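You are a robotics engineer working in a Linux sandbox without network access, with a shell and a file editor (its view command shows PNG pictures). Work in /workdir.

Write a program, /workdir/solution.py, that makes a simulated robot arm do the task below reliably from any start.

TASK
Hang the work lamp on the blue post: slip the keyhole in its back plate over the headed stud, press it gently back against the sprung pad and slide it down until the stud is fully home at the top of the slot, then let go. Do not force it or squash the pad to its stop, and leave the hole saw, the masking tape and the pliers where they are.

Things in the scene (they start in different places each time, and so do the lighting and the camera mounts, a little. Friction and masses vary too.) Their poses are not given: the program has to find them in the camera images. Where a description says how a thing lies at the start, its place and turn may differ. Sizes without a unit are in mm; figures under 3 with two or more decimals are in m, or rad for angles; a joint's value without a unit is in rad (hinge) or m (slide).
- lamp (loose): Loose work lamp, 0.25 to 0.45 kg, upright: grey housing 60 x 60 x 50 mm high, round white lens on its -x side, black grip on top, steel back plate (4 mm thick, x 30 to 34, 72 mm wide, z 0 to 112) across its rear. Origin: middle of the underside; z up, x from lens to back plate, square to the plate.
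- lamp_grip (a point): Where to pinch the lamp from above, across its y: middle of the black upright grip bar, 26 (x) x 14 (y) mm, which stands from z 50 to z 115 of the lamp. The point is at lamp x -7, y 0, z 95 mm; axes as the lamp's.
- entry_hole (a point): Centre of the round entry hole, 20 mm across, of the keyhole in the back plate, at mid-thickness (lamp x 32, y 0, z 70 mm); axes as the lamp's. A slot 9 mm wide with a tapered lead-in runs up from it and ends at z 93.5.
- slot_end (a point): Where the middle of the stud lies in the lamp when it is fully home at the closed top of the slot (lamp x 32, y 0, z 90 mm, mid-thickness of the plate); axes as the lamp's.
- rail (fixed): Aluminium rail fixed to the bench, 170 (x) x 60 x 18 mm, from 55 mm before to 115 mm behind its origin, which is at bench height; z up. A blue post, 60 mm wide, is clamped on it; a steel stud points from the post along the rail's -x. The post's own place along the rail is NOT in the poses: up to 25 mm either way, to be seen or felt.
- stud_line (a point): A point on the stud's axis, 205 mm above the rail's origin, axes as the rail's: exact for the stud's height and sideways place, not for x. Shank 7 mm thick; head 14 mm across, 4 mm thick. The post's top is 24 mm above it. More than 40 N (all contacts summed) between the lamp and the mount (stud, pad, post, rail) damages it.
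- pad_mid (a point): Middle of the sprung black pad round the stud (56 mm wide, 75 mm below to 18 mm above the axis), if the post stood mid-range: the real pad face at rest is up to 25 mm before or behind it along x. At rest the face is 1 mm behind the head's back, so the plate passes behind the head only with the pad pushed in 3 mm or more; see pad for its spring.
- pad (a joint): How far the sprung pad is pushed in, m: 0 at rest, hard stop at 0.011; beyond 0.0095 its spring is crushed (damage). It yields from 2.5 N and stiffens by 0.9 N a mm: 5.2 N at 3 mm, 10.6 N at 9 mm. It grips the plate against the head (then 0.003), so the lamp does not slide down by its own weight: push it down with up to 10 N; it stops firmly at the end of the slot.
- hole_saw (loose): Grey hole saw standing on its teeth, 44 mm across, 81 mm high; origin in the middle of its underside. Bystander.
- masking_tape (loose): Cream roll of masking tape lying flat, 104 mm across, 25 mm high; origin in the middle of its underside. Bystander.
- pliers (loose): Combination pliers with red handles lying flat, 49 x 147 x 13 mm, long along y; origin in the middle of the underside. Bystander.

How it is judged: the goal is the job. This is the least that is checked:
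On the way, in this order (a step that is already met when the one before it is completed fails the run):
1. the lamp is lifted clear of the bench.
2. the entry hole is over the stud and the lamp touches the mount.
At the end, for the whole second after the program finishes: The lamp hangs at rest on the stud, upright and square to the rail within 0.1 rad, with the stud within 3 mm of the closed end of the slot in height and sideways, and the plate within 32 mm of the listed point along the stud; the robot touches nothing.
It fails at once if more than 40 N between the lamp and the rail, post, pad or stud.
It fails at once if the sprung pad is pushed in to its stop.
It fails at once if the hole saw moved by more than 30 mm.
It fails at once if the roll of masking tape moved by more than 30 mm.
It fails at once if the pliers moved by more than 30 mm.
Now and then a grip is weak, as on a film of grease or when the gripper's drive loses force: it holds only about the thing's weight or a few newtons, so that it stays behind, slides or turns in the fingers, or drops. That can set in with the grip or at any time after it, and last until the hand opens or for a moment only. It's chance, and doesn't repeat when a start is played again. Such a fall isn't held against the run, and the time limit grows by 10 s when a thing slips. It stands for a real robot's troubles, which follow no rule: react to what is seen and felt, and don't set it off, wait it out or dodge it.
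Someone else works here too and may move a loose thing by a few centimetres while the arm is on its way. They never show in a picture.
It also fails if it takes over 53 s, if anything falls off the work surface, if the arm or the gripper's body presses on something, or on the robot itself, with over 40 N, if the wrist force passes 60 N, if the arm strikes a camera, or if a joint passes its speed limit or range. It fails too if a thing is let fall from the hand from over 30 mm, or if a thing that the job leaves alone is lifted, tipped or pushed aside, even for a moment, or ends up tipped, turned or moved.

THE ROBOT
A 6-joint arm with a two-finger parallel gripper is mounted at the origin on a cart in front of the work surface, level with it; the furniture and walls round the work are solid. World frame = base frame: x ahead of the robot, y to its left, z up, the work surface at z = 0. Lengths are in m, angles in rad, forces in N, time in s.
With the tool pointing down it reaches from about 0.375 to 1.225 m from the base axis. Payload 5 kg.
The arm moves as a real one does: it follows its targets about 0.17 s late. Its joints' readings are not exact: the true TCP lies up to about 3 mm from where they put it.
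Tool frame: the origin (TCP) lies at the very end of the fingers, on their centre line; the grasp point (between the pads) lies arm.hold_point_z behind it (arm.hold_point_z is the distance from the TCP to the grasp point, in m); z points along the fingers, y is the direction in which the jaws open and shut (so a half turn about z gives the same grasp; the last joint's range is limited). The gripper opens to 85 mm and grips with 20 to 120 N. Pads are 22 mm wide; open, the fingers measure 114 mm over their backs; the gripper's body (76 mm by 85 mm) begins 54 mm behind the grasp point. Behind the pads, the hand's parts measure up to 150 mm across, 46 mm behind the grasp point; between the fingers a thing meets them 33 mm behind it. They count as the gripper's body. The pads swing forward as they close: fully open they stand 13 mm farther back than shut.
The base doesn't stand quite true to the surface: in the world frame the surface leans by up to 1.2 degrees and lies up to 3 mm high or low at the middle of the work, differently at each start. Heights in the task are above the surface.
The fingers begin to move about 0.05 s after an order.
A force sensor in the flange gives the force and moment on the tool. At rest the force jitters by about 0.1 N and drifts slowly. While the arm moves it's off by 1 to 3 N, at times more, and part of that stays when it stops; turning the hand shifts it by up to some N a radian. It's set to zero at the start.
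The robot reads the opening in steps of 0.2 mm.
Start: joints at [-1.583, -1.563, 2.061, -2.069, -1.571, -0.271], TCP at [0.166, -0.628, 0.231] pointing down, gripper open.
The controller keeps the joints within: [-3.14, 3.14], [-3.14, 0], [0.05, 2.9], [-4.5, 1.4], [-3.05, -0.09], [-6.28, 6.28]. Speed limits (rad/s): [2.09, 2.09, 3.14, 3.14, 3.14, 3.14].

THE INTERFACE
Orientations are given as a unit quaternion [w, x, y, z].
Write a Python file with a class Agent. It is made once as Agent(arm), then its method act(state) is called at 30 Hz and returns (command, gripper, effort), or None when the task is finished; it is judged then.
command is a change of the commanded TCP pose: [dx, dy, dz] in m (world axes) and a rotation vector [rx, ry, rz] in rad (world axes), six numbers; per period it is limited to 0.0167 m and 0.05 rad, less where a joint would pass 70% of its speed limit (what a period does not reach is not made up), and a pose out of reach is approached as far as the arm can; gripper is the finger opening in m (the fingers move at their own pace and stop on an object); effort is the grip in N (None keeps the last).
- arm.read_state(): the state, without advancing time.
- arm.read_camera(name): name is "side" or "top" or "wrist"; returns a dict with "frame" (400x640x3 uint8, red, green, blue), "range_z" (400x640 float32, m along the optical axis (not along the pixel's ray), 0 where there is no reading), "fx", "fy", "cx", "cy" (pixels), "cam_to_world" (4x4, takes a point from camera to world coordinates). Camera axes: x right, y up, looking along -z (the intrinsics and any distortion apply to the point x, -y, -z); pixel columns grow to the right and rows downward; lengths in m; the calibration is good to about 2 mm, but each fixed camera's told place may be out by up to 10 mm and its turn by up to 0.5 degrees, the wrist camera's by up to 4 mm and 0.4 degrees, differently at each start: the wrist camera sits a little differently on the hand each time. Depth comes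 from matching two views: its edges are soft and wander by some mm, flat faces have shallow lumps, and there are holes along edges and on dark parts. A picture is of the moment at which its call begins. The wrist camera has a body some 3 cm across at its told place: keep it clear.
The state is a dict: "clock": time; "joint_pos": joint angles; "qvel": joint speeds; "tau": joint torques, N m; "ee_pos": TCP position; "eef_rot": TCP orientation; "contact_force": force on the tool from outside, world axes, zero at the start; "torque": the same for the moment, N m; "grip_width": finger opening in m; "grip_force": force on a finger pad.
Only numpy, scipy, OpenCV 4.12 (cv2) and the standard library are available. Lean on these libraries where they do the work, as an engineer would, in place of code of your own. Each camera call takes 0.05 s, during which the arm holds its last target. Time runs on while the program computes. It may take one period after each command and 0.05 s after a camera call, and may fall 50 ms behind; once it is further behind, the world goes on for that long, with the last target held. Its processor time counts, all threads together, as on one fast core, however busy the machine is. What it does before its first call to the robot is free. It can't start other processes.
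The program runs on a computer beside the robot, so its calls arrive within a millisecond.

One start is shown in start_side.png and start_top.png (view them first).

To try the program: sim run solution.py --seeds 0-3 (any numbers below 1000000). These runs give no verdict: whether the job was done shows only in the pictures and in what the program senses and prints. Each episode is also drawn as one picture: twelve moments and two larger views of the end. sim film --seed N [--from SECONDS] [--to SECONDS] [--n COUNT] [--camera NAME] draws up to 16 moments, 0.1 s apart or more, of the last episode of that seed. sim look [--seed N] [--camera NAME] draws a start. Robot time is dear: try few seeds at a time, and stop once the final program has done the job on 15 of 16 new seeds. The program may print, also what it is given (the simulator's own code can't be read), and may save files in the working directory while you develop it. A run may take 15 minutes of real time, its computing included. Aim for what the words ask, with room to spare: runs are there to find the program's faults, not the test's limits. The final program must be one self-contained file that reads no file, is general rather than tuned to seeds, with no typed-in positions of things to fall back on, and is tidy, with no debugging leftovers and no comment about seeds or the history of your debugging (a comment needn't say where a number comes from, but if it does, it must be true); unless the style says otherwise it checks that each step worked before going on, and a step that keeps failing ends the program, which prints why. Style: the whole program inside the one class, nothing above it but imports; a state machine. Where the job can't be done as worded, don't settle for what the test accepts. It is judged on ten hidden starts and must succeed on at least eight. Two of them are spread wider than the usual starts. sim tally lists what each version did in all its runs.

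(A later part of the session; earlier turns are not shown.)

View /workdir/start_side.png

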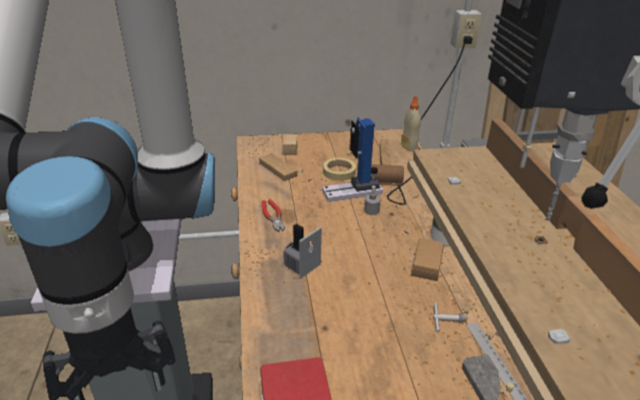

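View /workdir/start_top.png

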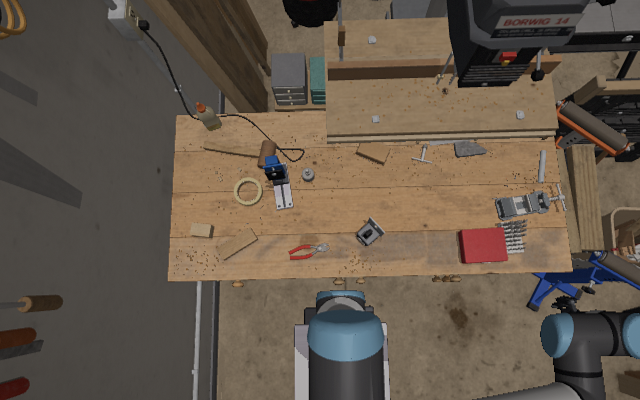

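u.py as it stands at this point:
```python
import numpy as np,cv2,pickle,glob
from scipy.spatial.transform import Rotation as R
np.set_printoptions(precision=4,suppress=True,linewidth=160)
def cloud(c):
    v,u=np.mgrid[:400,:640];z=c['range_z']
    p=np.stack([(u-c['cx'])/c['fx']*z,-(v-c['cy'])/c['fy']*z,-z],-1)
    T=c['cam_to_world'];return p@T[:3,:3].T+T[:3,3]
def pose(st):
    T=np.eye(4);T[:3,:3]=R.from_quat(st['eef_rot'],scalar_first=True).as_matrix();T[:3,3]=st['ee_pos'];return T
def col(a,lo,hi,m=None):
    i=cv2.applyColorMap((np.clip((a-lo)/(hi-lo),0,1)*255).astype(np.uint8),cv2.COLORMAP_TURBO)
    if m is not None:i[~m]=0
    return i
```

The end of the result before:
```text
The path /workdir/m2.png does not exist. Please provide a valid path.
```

```bash
cd /workdir; ls -tr d/ex*; set -- $(ls -tr d/ex*); mv $1 d/e3.pkl; mv $2 d/e4.pkl; python3 -c "
from u import *
sh,log=pickle.load(open('d/e3.pkl','rb'))
im=[c['frame'][...,::-1] for c in sh.values()]
cv2.imwrite('m.png',np.vstack([np.hstack((im+[im[0]*0])[i:i+3]) for i in (0,3,6,9)]))
im=[col(cloud(c)[...,2],-.01,.26,c['range_z']>0) for c in sh.values()]
cv2.imwrite('m2.png',np.vstack([np.hstack((im+[im[0]*0])[i:i+3]) for i in (0,3,6,9)]))"
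```

View /workdir/m.png

View /workdir/m2.png

```text
d/ex_74420.pkl
d/ex_42154.pkl
```

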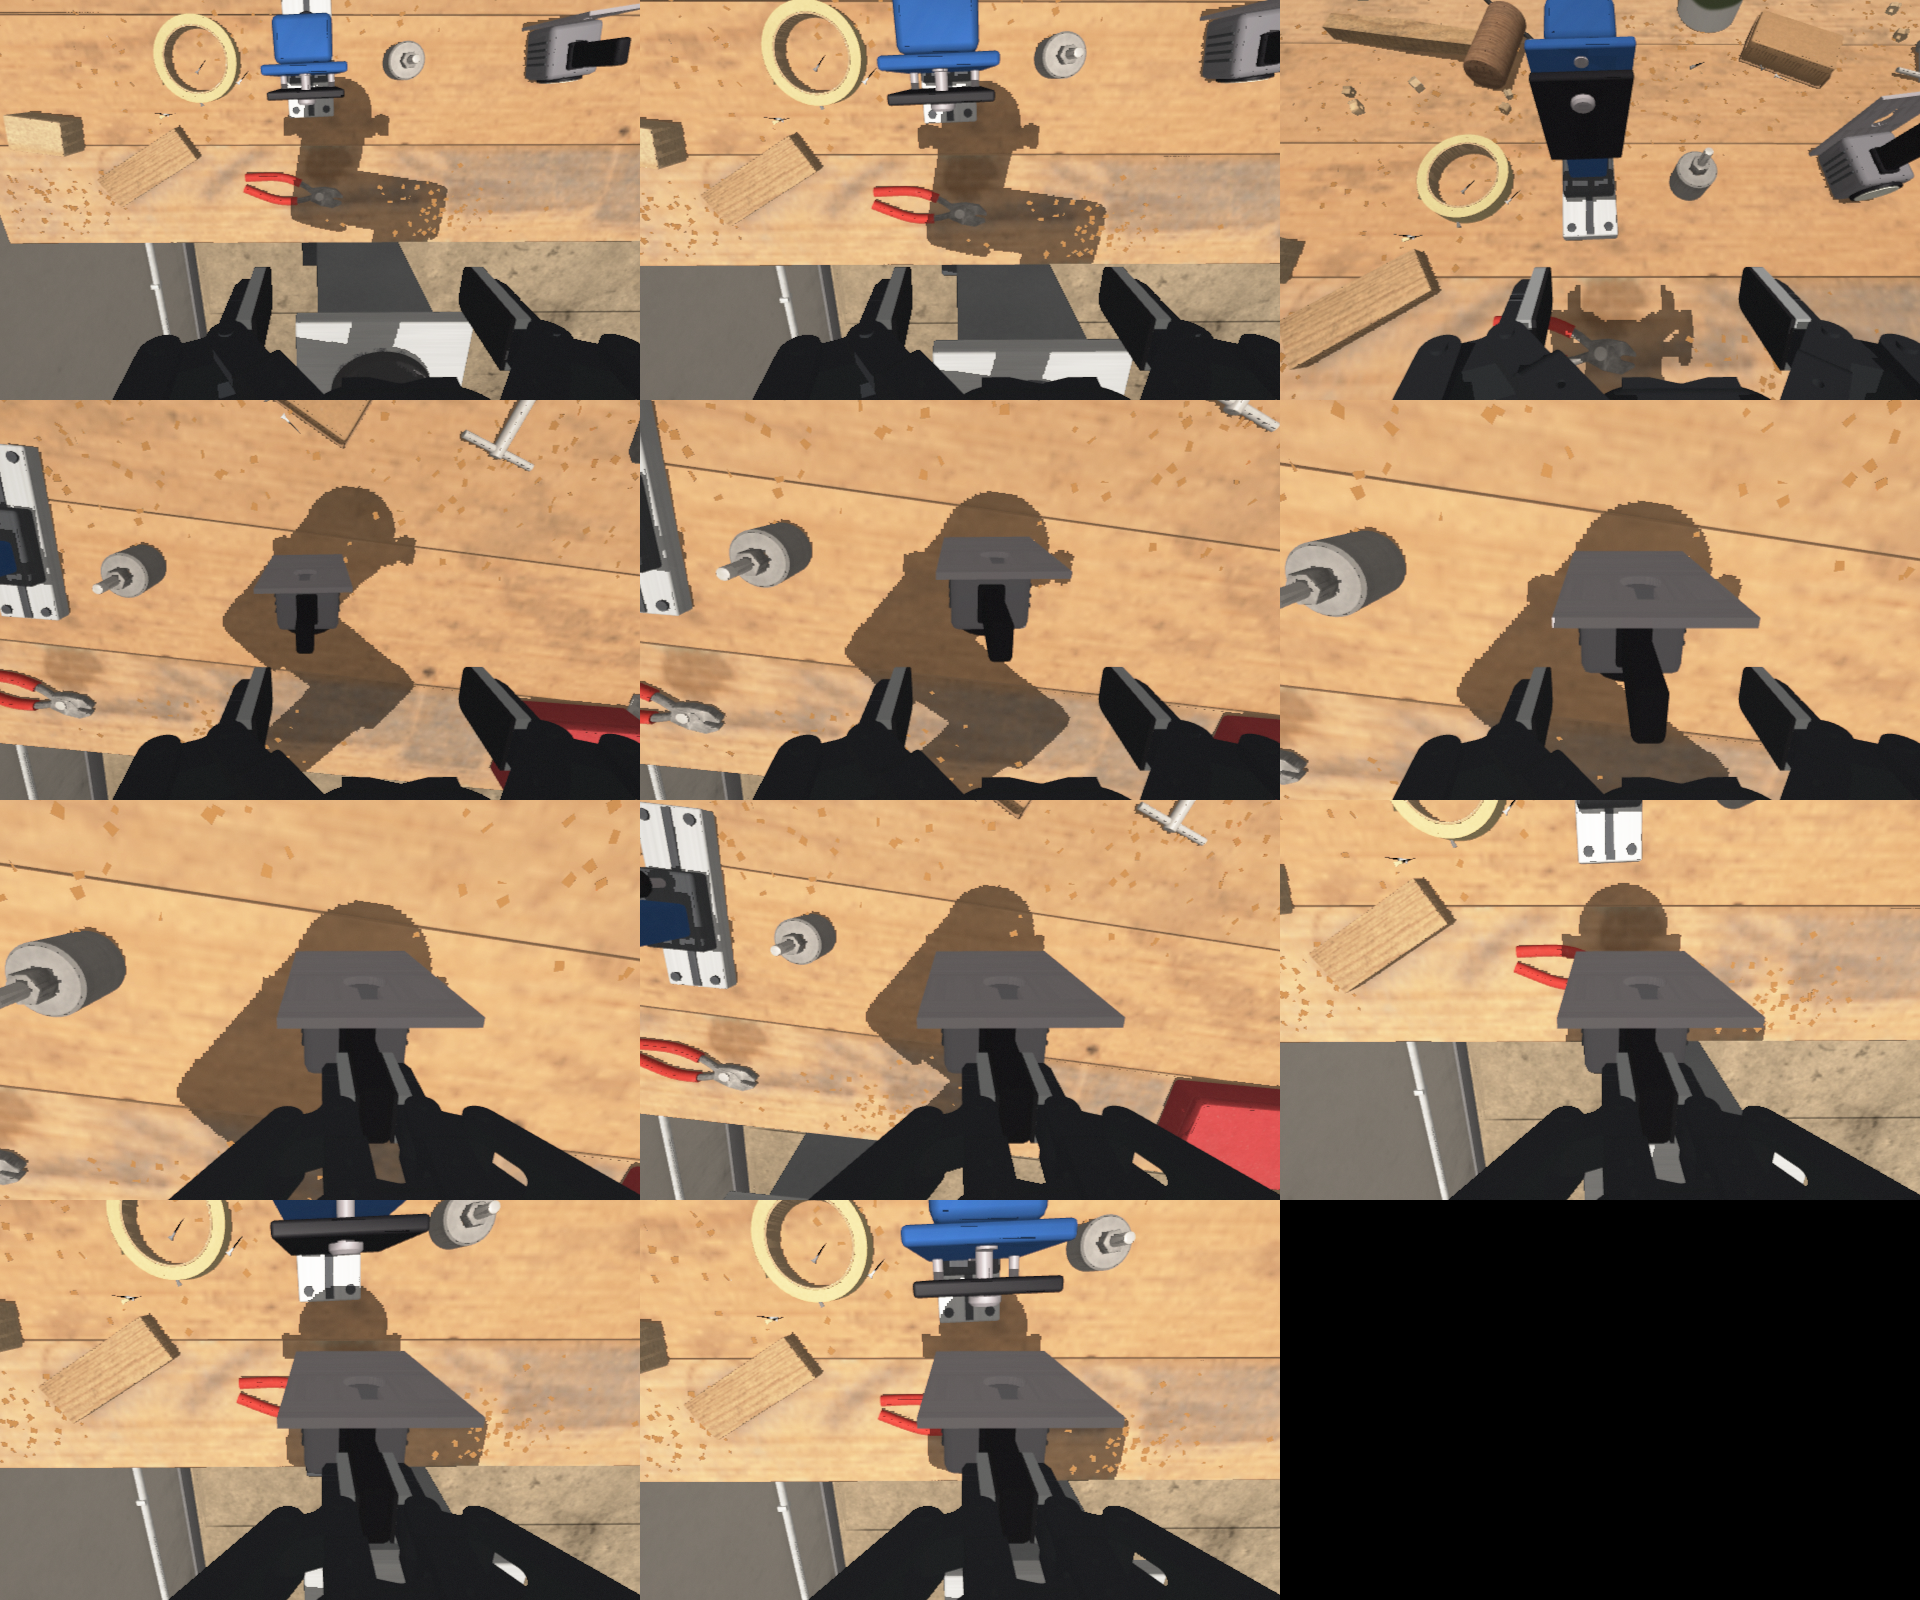

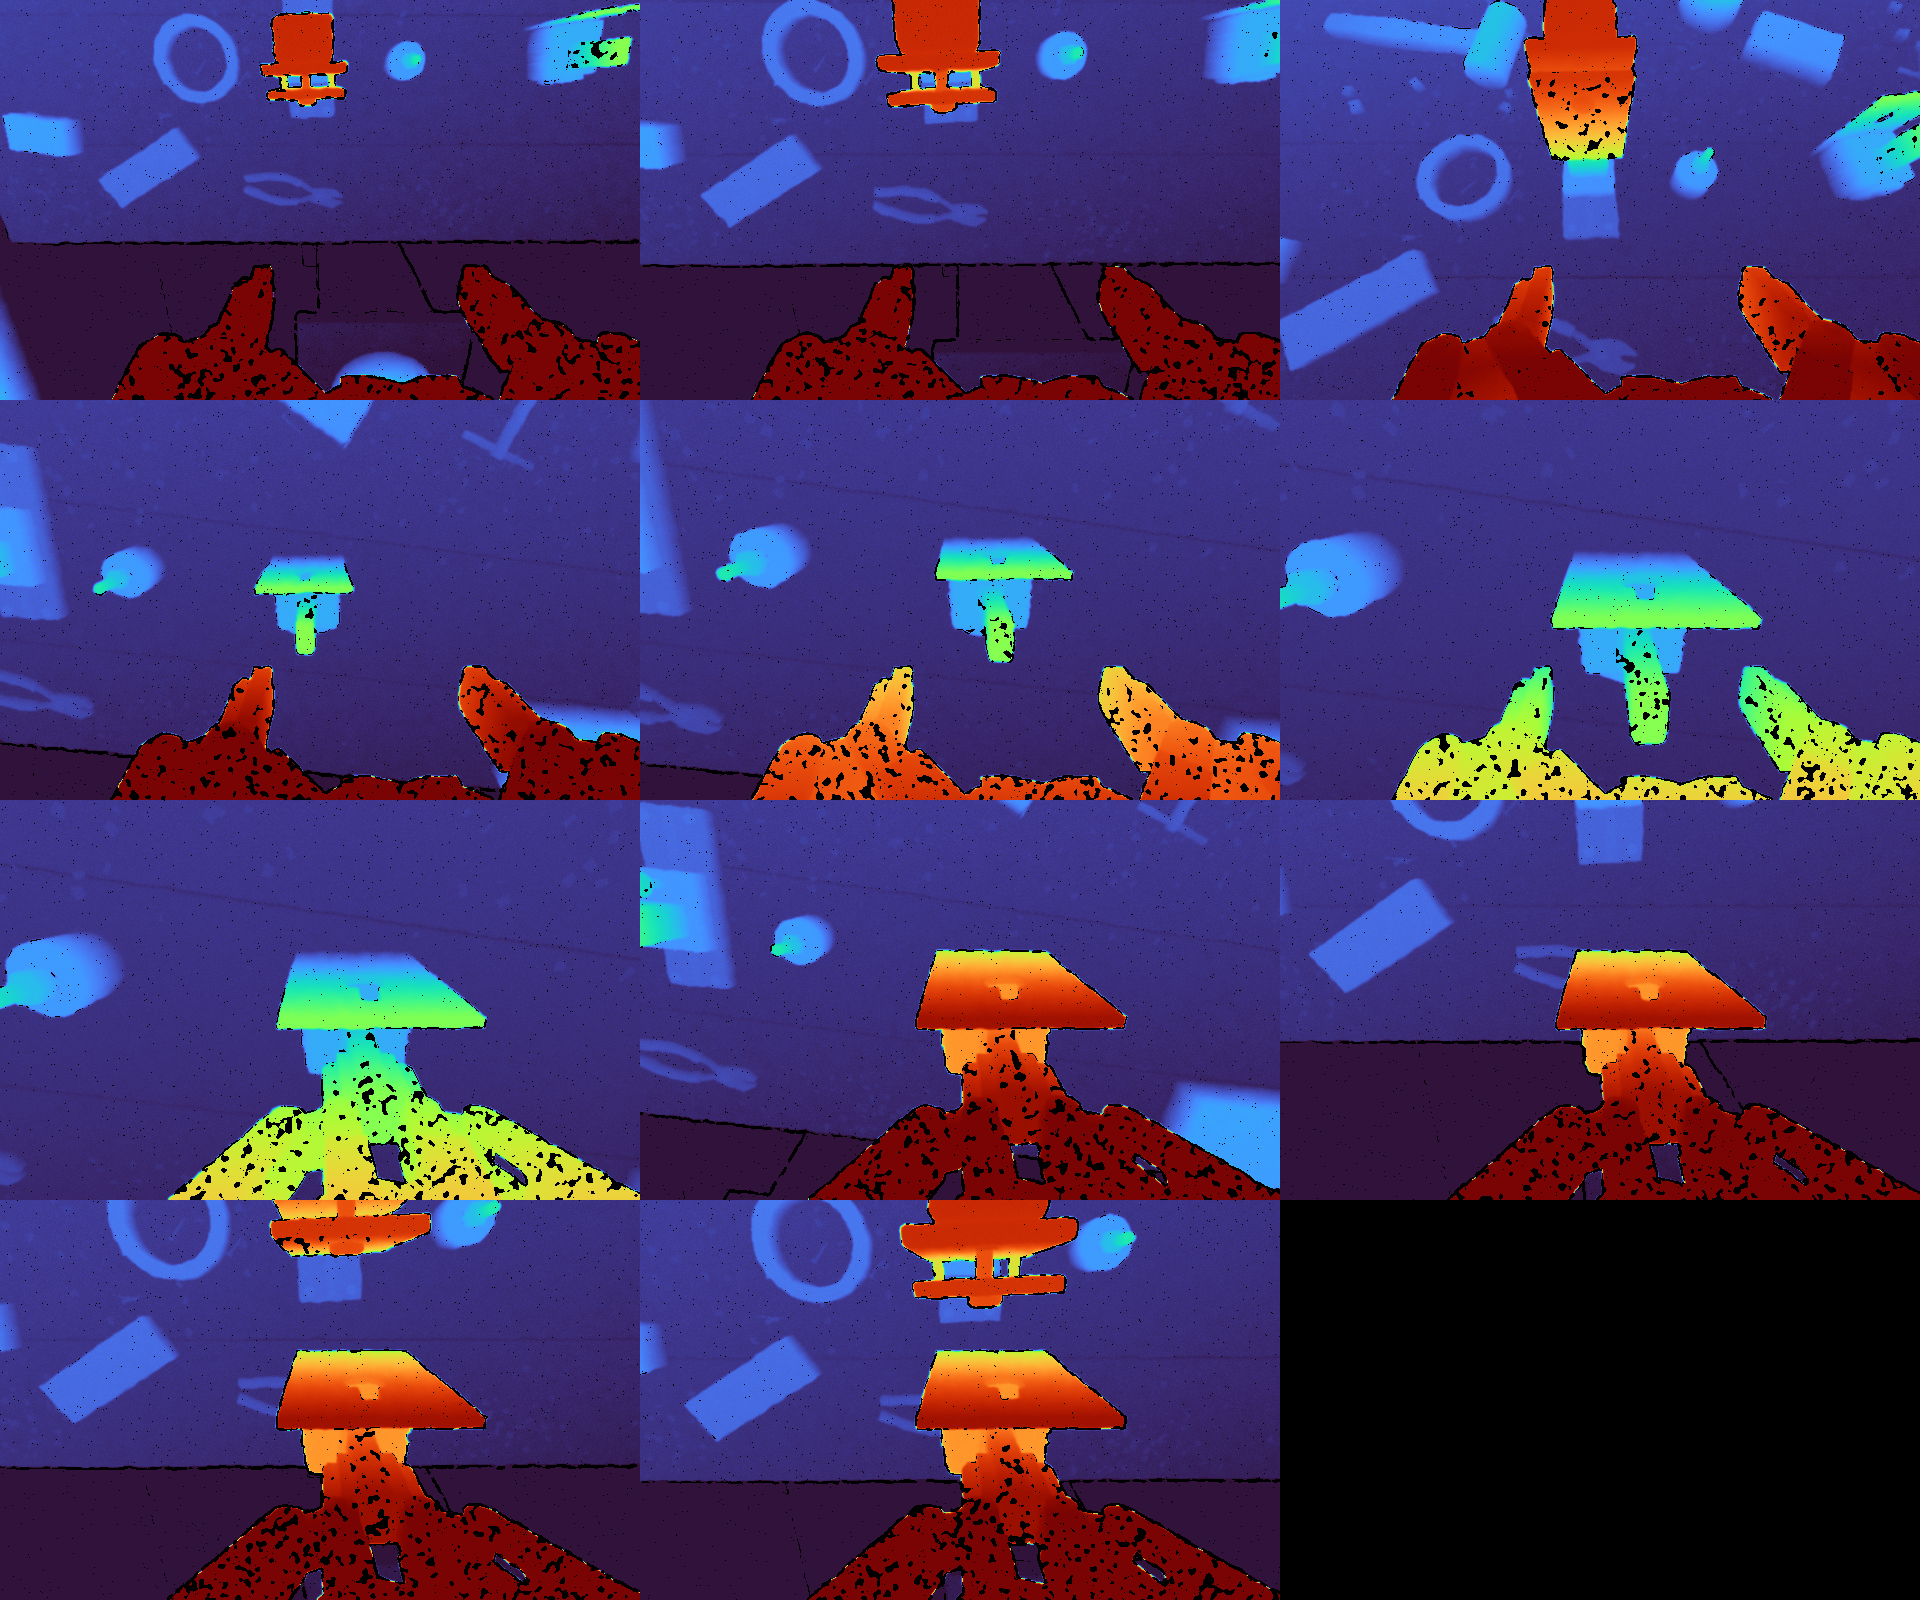

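```bash
cd /workdir; cat > a.py <<'E'
from u import *
rows=[]
def scat(a,b,c,ra,rb,s=5000):
    im=np.full((int((rb[1]-rb[0])*s+.5),int((ra[1]-ra[0])*s+.5),3),255,np.uint8)
    im[::s//100]=220;im[:,::s//100]=220
    u=((a-ra[0])*s).astype(int);v=((rb[1]-b)*s).astype(int);k=(u>=0)&(v>=0)&(u<im.shape[1])&(v<im.shape[0])
    im[v[k],u[k]]=c[k][:,::-1]*.8;return im
for f in('e3','e4'):
    sh,log=pickle.load(open(f'd/{f}.pkl','rb'))
    c=sh['h3'];P=cloud(c)-c['st']['ee_pos'];m=(c['range_z']>0)&(P[...,2]>-.09);q=P[m];k=c['frame'][m]
    rows.append(np.hstack([scat(q[:,0],q[:,1],k,(0,.13),(-.07,.07)),scat(q[:,0],q[:,2],k,(0,.13),(-.09,.05)),cv2.resize(c['frame'][:280,230:510,::-1],None,fx=2.5,fy=2.5)]))
    for n,c in sh.items():
        P=cloud(c);Q=P[(c['range_z']>0)&(abs(P[...,2])<.02)][::7];A=np.c_[Q[:,:2]-[.55,0],np.ones(len(Q))];k=np.ones(len(Q),bool)
        for t in(.008,.004,.002,.002):
            pl=np.linalg.lstsq(A[k],Q[k,2],rcond=None)[0];k=abs(A@pl-Q[:,2])<t
        print(f,n,pl,np.std((A@pl-Q[:,2])[k]))
cv2.imwrite('m.png',np.vstack(rows))
cv2.imwrite('m2.png',np.vstack([np.hstack([sh[n]['frame'][...,::-1],col(cloud(sh[n])[...,2],-.01,.13,sh[n]['range_z']>0)]) for n in('l0','l1','l2')]))
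E
python3 a.py
```

View /workdir/m.png

View /workdir/m2.png

```text
e3 p0 [0.0213 0.0074 0.0019] 0.0008586140359960077
e3 p1 [0.021  0.0075 0.0017] 0.0008111592520986625
e3 p2 [0.0214 0.0061 0.0009] 0.0007758575742530914
e3 l0 [0.021  0.005  0.0018] 0.0007636313738645039
e3 l1 [0.0209 0.005  0.0017] 0.0007203713556407501
e3 l2 [0.021  0.005  0.0015] 0.0006753229687176007
e3 l3 [0.0209 0.0051 0.0015] 0.0006799796865794399
e3 h0 [0.0209 0.005  0.0018] 0.0007752341961615978
e3 h1 [0.0208 0.0075 0.0017] 0.0007810584905255459
e3 h2 [0.021  0.0076 0.0017] 0.0007778863591301387
e3 h3 [0.0211 0.0076 0.0017] 0.0007730508903998911
e4 p0 [-0.0099 -0.0034  0.0044] 0.0008538069527137362
e4 p1 [-0.0103 -0.0034  0.0039] 0.0008068356247969474
e4 p2 [-0.0101 -0.0067  0.0041] 0.0007698847932413962
e4 l0 [-0.0093 -0.0038  0.0035] 0.0007625850382034241
e4 l1 [-0.0094 -0.0043  0.003 ] 0.000722677791438016
e4 l2 [-0.0089 -0.004   0.0026] 0.0006925631336238907
e4 l3 [-0.0091 -0.004   0.0025] 0.0006897812509349929
e4 h0 [-0.0095 -0.0041  0.0035] 0.0007714954183473487
e4 h1 [-0.0108 -0.0033  0.0036] 0.0007657013614245792
e4 h2 [-0.0108 -0.0033  0.0035] 0.0007738527582550381
e4 h3 [-0.0104 -0.0033  0.0036] 0.0007719980212574826
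```

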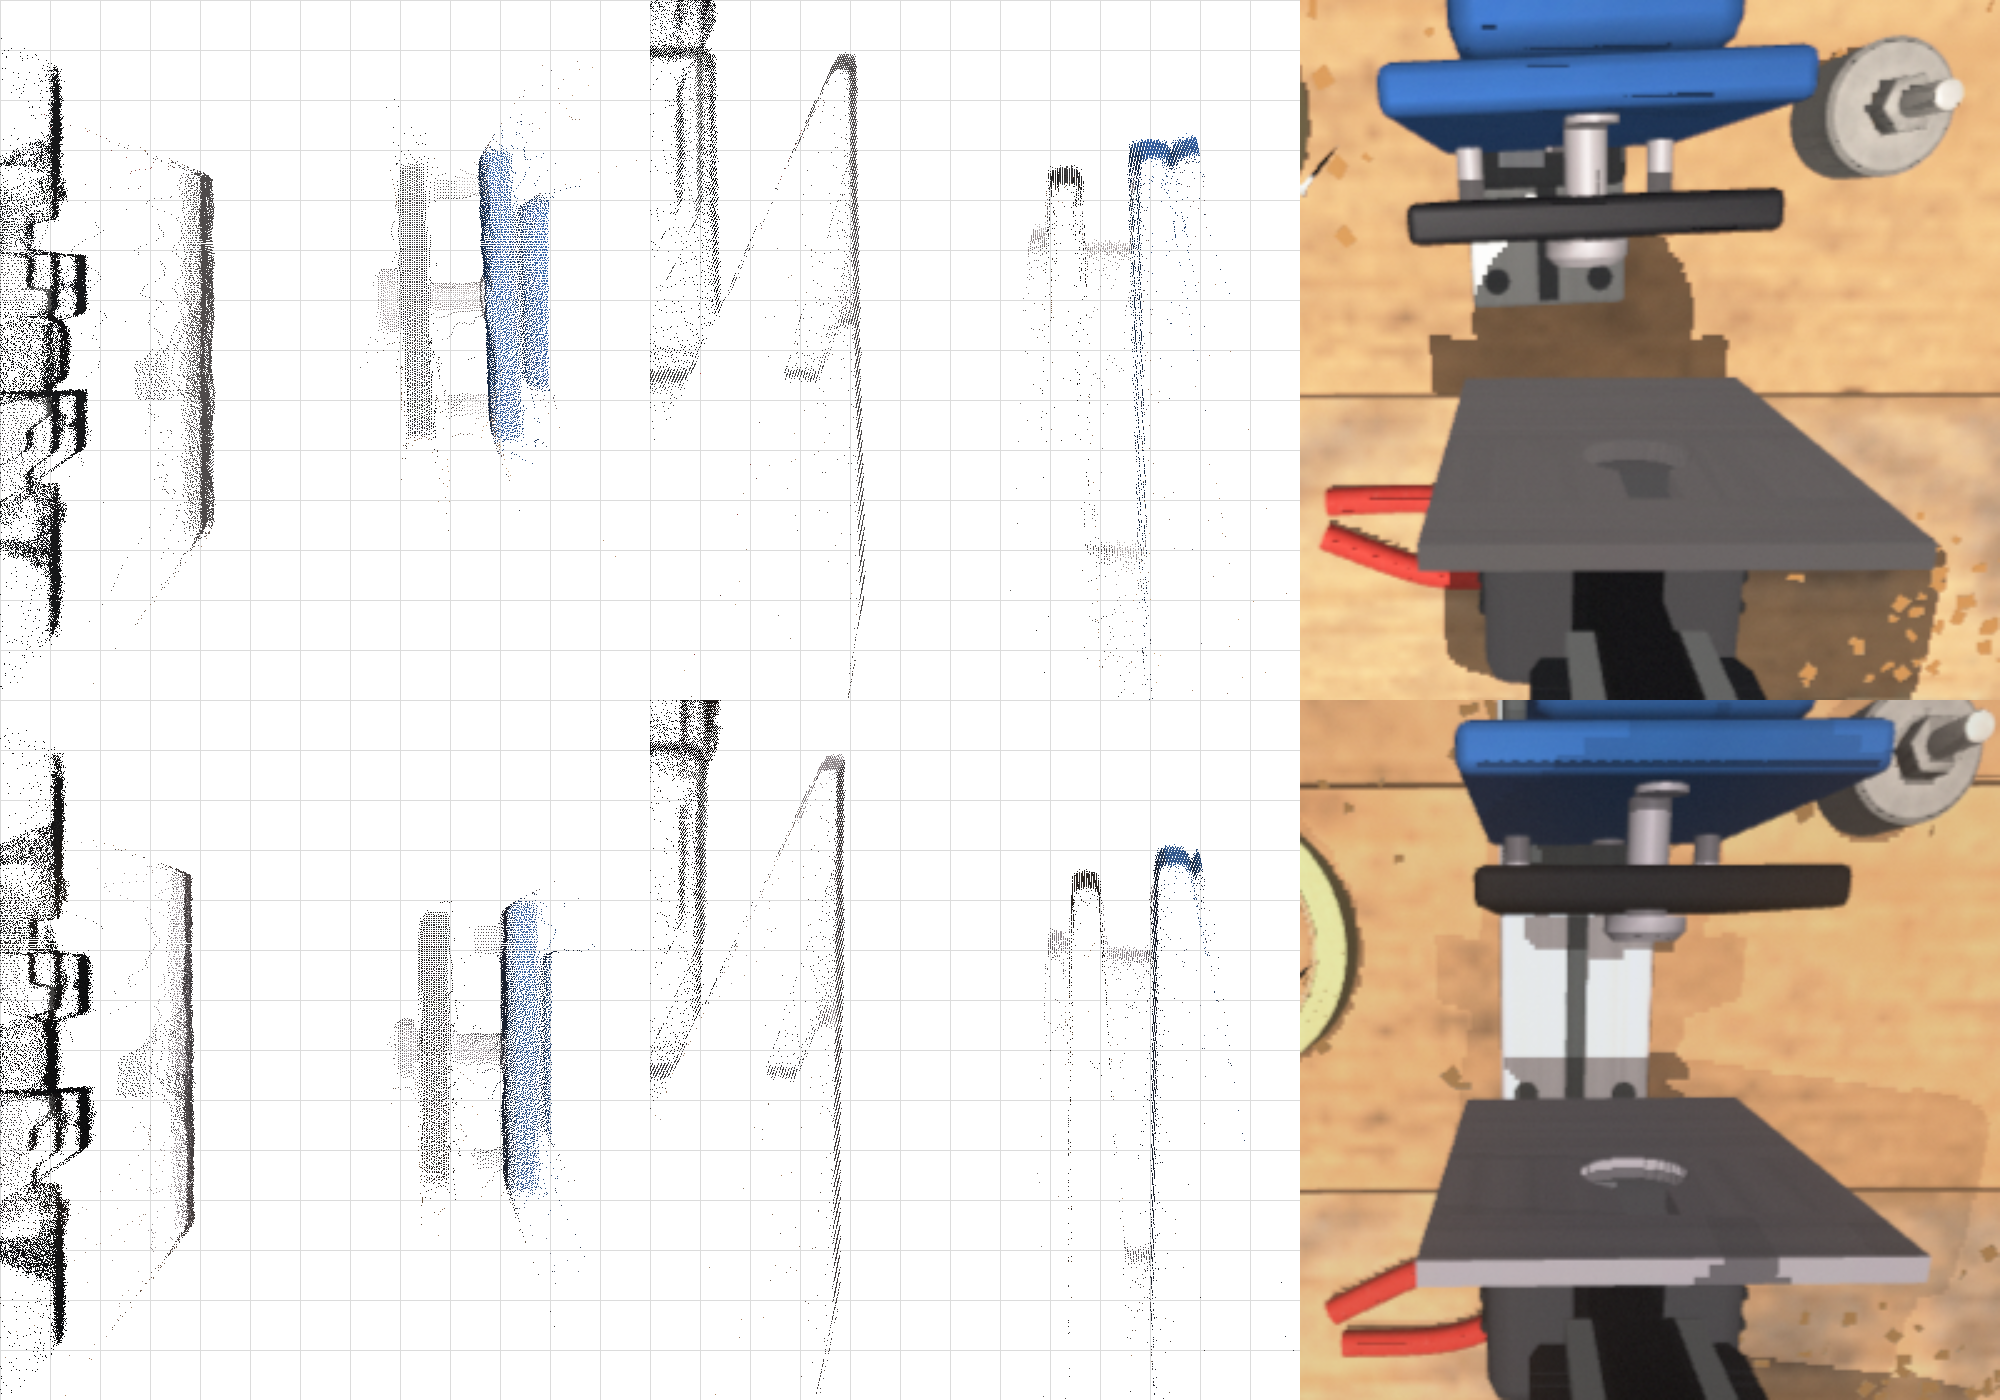

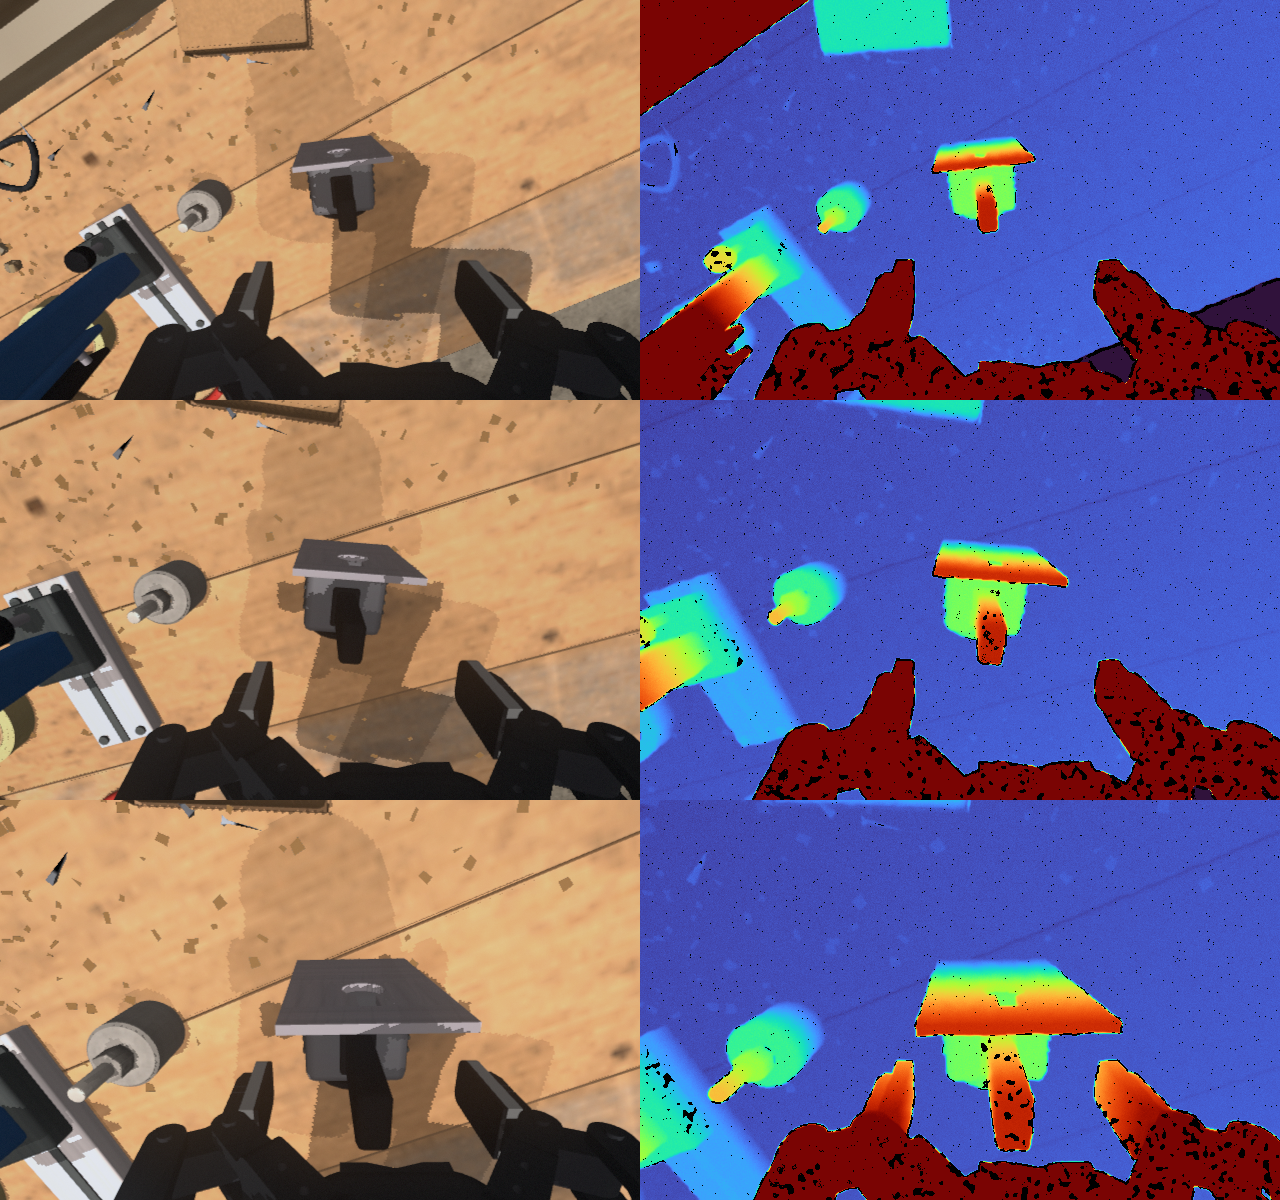

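```bash
cd /workdir; cat > a.py <<'E'
from u import *
rows=[]
for f in('e3','e4'):
    sh,log=pickle.load(open(f'd/{f}.pkl','rb'));r=[]
    for n in('p0','p1','h3'):
        c=sh[n];P=cloud(c);hsv=cv2.cvtColor(c['frame'],cv2.COLOR_RGB2HSV)
        b=(abs(hsv[...,0]-108.)<10)&(hsv[...,1]>100)&(abs(P[...,2]-.23)<.01)
        z=np.median(P[b][:,2]);x0=np.percentile(P[b][:,0],2);y0=np.median(P[b][:,1])
        k=(abs(P[...,1]-y0)<.015)&(c['range_z']>0)&(P[...,2]>.19)
        print(f,n,[round((np.median(P[k&(abs(P[...,0]-x0-d)<.001)][:,2])-z)*1e3,1) for d in(-.02,-.014,-.005,.004,.014,.025,.035)])
        gy,gx=np.mgrid[:800,:700]*1e-4
        W=np.stack([x0+.05-gy,y0+.035-gx,gx*0+z-.002],-1);T=c['cam_to_world'];q=(W-T[:3,3])@T[:3,:3]
        im=cv2.remap(c['frame'][...,::-1],(c['cx']+c['fx']*q[...,0]/-q[...,2]).astype('f4'),(c['cy']+c['fy']*q[...,1]/q[...,2]).astype('f4'),cv2.INTER_CUBIC)
        im[::100]=(0,255,0);im[:,::100]=(0,255,0);r.append(im)
    rows.append(np.hstack(r))
    for s in log[-75::4]:print(round(s['clock'],2),s['ee_pos'],s['contact_force'],s['torque'],round(s['grip_force']))
    print([(round(s['clock'],2),round(s['grip_width'],3),round(s['grip_force'])) for s in log if 12.2<s['clock']<13.7][::2])
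cv2.imwrite('m.png',np.vstack(rows))
E
python3 a.py 2>/dev/null
```

View /workdir/m.png

```text
e3 p0 [np.float64(-18.4), np.float64(-6.2), np.float64(-21.4), np.float64(-0.5), np.float64(0.2), np.float64(0.5), np.float64(-2.0)]
e3 p1 [np.float64(-17.8), np.float64(-5.8), np.float64(-20.6), np.float64(-0.4), np.float64(0.3), np.float64(0.6), np.float64(nan)]
e3 h3 [np.float64(-18.3), np.float64(-5.1), np.float64(-19.6), np.float64(0.3), np.float64(0.8), np.float64(nan), np.float64(nan)]
16.55 [0.4029 0.1163 0.2107] [-2.3619  0.0685 -4.8167] [ 0.0369  0.0625 -0.0017] 97
16.68 [0.4022 0.1169 0.2107] [-2.3545 -0.1103 -4.8188] [0.0284 0.0532 0.0022] 97
16.82 [0.402  0.117  0.2107] [-2.6507 -0.1804 -4.7134] [ 0.0114  0.0385 -0.0074] 97
17.0 [0.4023 0.1171 0.2106] [-2.8564  0.0649 -4.5513] [ 0.0043  0.1184 -0.0225] 97
17.13 [0.4062 0.1172 0.2106] [-3.1732  0.3073 -4.908 ] [0.022  0.1421 0.0053] 97
17.27 [0.4149 0.1172 0.2107] [-2.6177 -0.2068 -5.4706] [ 0.0227  0.0954 -0.0055] 97
17.4 [0.4253 0.1172 0.2108] [-2.6844  0.0488 -5.1971] [ 0.0215 -0.029  -0.0035] 97
17.53 [0.4329 0.1171 0.2107] [-2.2754 -0.1541 -4.9771] [ 0.0325 -0.0753  0.0114] 97
17.67 [0.4359 0.1171 0.2107] [-2.2078 -0.1382 -4.6424] [ 0.0026  0.0013 -0.0068] 97
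17.8 [0.4367 0.1171 0.2106] [-2.6598  0.2808 -4.449 ] [0.0258 0.0249 0.0141] 97
17.93 [0.4369 0.1171 0.2106] [-2.4607  0.1738 -4.6896] [ 0.0038  0.0381 -0.0099] 97
18.12 [0.437  0.1171 0.2106] [-3.0231  0.0761 -4.476 ] [ 0.002   0.0696 -0.0063] 97
18.25 [0.4385 0.1171 0.2106] [-2.6424  0.0773 -4.5712] [ 0.0228  0.1033 -0.0183] 97
18.38 [0.4429 0.1171 0.2106] [-2.7292 -0.1468 -4.3133] [0.0284 0.0796 0.001 ] 97
18.52 [0.4488 0.1171 0.2107] [-2.1685 -0.2588 -4.1944] [ 0.03    0.0214 -0.0046] 97
18.65 [0.4538 0.1171 0.2106] [-2.2522  0.4086 -4.7127] [ 0.017  -0.006   0.0004] 97
18.78 [0.4561 0.1171 0.2107] [-2.4809  0.2018 -4.9332] [0.0132 0.0318 0.0006] 97
18.92 [0.4567 0.1171 0.2106] [-2.7242  0.2248 -4.3646] [0.0127 0.0315 0.0008] 97
19.05 [0.4569 0.1171 0.2106] [-2.7693  0.3038 -4.8111] [0.0126 0.0537 0.0128] 97
[(12.23, 0.085, 0), (12.3, 0.085, 0), (12.37, 0.085, 0), (12.43, 0.085, 0), (12.55, 0.084, 0), (12.62, 0.075, 0), (12.68, 0.066, 0), (12.75, 0.056, 0), (12.82, 0.046, 0), (12.88, 0.036, 0), (12.95, 0.025, 0), (13.02, 0.014, 1), (13.08, 0.013, 98), (13.15, 0.013, 98), (13.22, 0.013, 98), (13.28, 0.013, 98), (13.35, 0.013, 98), (13.42, 0.013, 98), (13.48, 0.013, 98), (13.55, 0.013, 98), (13.62, 0.013, 98)]
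e4 p0 [np.float64(-17.2), np.float64(-4.9), np.float64(-20.3), np.float64(-0.1), np.float64(0.7), np.float64(0.3), np.float64(-1.8)]
e4 p1 [np.float64(-17.7), np.float64(-4.6), np.float64(-19.9), np.float64(-0.1), np.float64(0.5), np.float64(0.0), np.float64(nan)]
e4 h3 [np.float64(-15.9), np.float64(-4.1), np.float64(-19.4), np.float64(0.7), np.float64(nan), np.float64(nan), np.float64(nan)]
16.13 [0.4464 0.1021 0.2108] [ 5.908  -1.9463 -3.1797] [-0.0388 -0.1431  0.0534] 97
16.27 [0.4456 0.1028 0.2107] [ 5.8161 -2.2101 -3.469 ] [-0.0504 -0.1757  0.0657] 97
16.4 [0.4454 0.103  0.2108] [ 5.9629 -2.1498 -2.8994] [-0.0508 -0.1727  0.0648] 97
16.58 [0.4457 0.103  0.2107] [ 5.766  -2.6103 -3.5076] [-0.0465 -0.0907  0.0608] 97
16.72 [0.4496 0.1031 0.2107] [ 5.3882 -1.8551 -3.5555] [-0.0539 -0.0793  0.0649] 97
16.85 [0.4582 0.1032 0.2108] [ 5.3348 -1.6551 -2.9176] [-0.0431 -0.1148  0.0524] 97
16.98 [0.4687 0.1031 0.2109] [ 5.8901 -2.0261 -2.6583] [-0.0446 -0.2106  0.0482] 97
17.12 [0.4763 0.103  0.2108] [ 5.5447 -2.0178 -3.0305] [-0.0544 -0.227   0.0705] 97
17.25 [0.4792 0.103  0.2108] [ 6.1817 -2.2198 -3.07  ] [-0.0667 -0.2079  0.0485] 97
17.38 [0.48   0.103  0.2107] [ 5.6744 -1.6579 -2.9406] [-0.0281 -0.1706  0.0539] 97
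17.52 [0.4803 0.103  0.2107] [ 5.7833 -1.6592 -2.9832] [-0.0586 -0.1706  0.0434] 97
17.7 [0.4804 0.103  0.2107] [ 5.7224 -1.6046 -3.2047] [-0.0569 -0.1469  0.0478] 97
17.83 [0.4819 0.1031 0.2108] [ 5.3558 -1.9568 -2.7606] [-0.0505 -0.1024  0.0573] 97
17.97 [0.4863 0.1031 0.2107] [ 5.4765 -1.7285 -2.9199] [-0.0555 -0.132   0.0694] 97
18.1 [0.4922 0.1031 0.2108] [ 5.8908 -2.1733 -2.9873] [-0.0585 -0.1834  0.0479] 97
18.23 [0.4972 0.103  0.2108] [ 6.3931 -1.8245 -3.2749] [-0.0407 -0.234   0.0581] 97
18.37 [0.4994 0.103  0.2107] [ 6.0039 -2.2365 -3.4369] [-0.0503 -0.1963  0.063 ] 97
18.5 [0.5001 0.103  0.2107] [ 5.6595 -1.9878 -3.2073] [-0.0684 -0.1576  0.0747] 97
18.63 [0.5003 0.103  0.2107] [ 5.7836 -1.8886 -3.0167] [-0.0707 -0.1637  0.0609] 97
[(12.27, 0.085, 0), (12.33, 0.079, 0), (12.4, 0.07, 0), (12.47, 0.061, 0), (12.53, 0.051, 0), (12.6, 0.041, 0), (12.67, 0.03, 0), (12.73, 0.02, 0), (12.8, 0.013, 97), (12.87, 0.013, 97), (12.93, 0.013, 97), (13.0, 0.013, 97), (13.07, 0.013, 97), (13.13, 0.013, 97), (13.2, 0.013, 97), (13.27, 0.013, 97), (13.33, 0.013, 97), (13.4, 0.013, 97), (13.52, 0.013, 97), (13.58, 0.013, 97), (13.65, 0.013, 97)]
```

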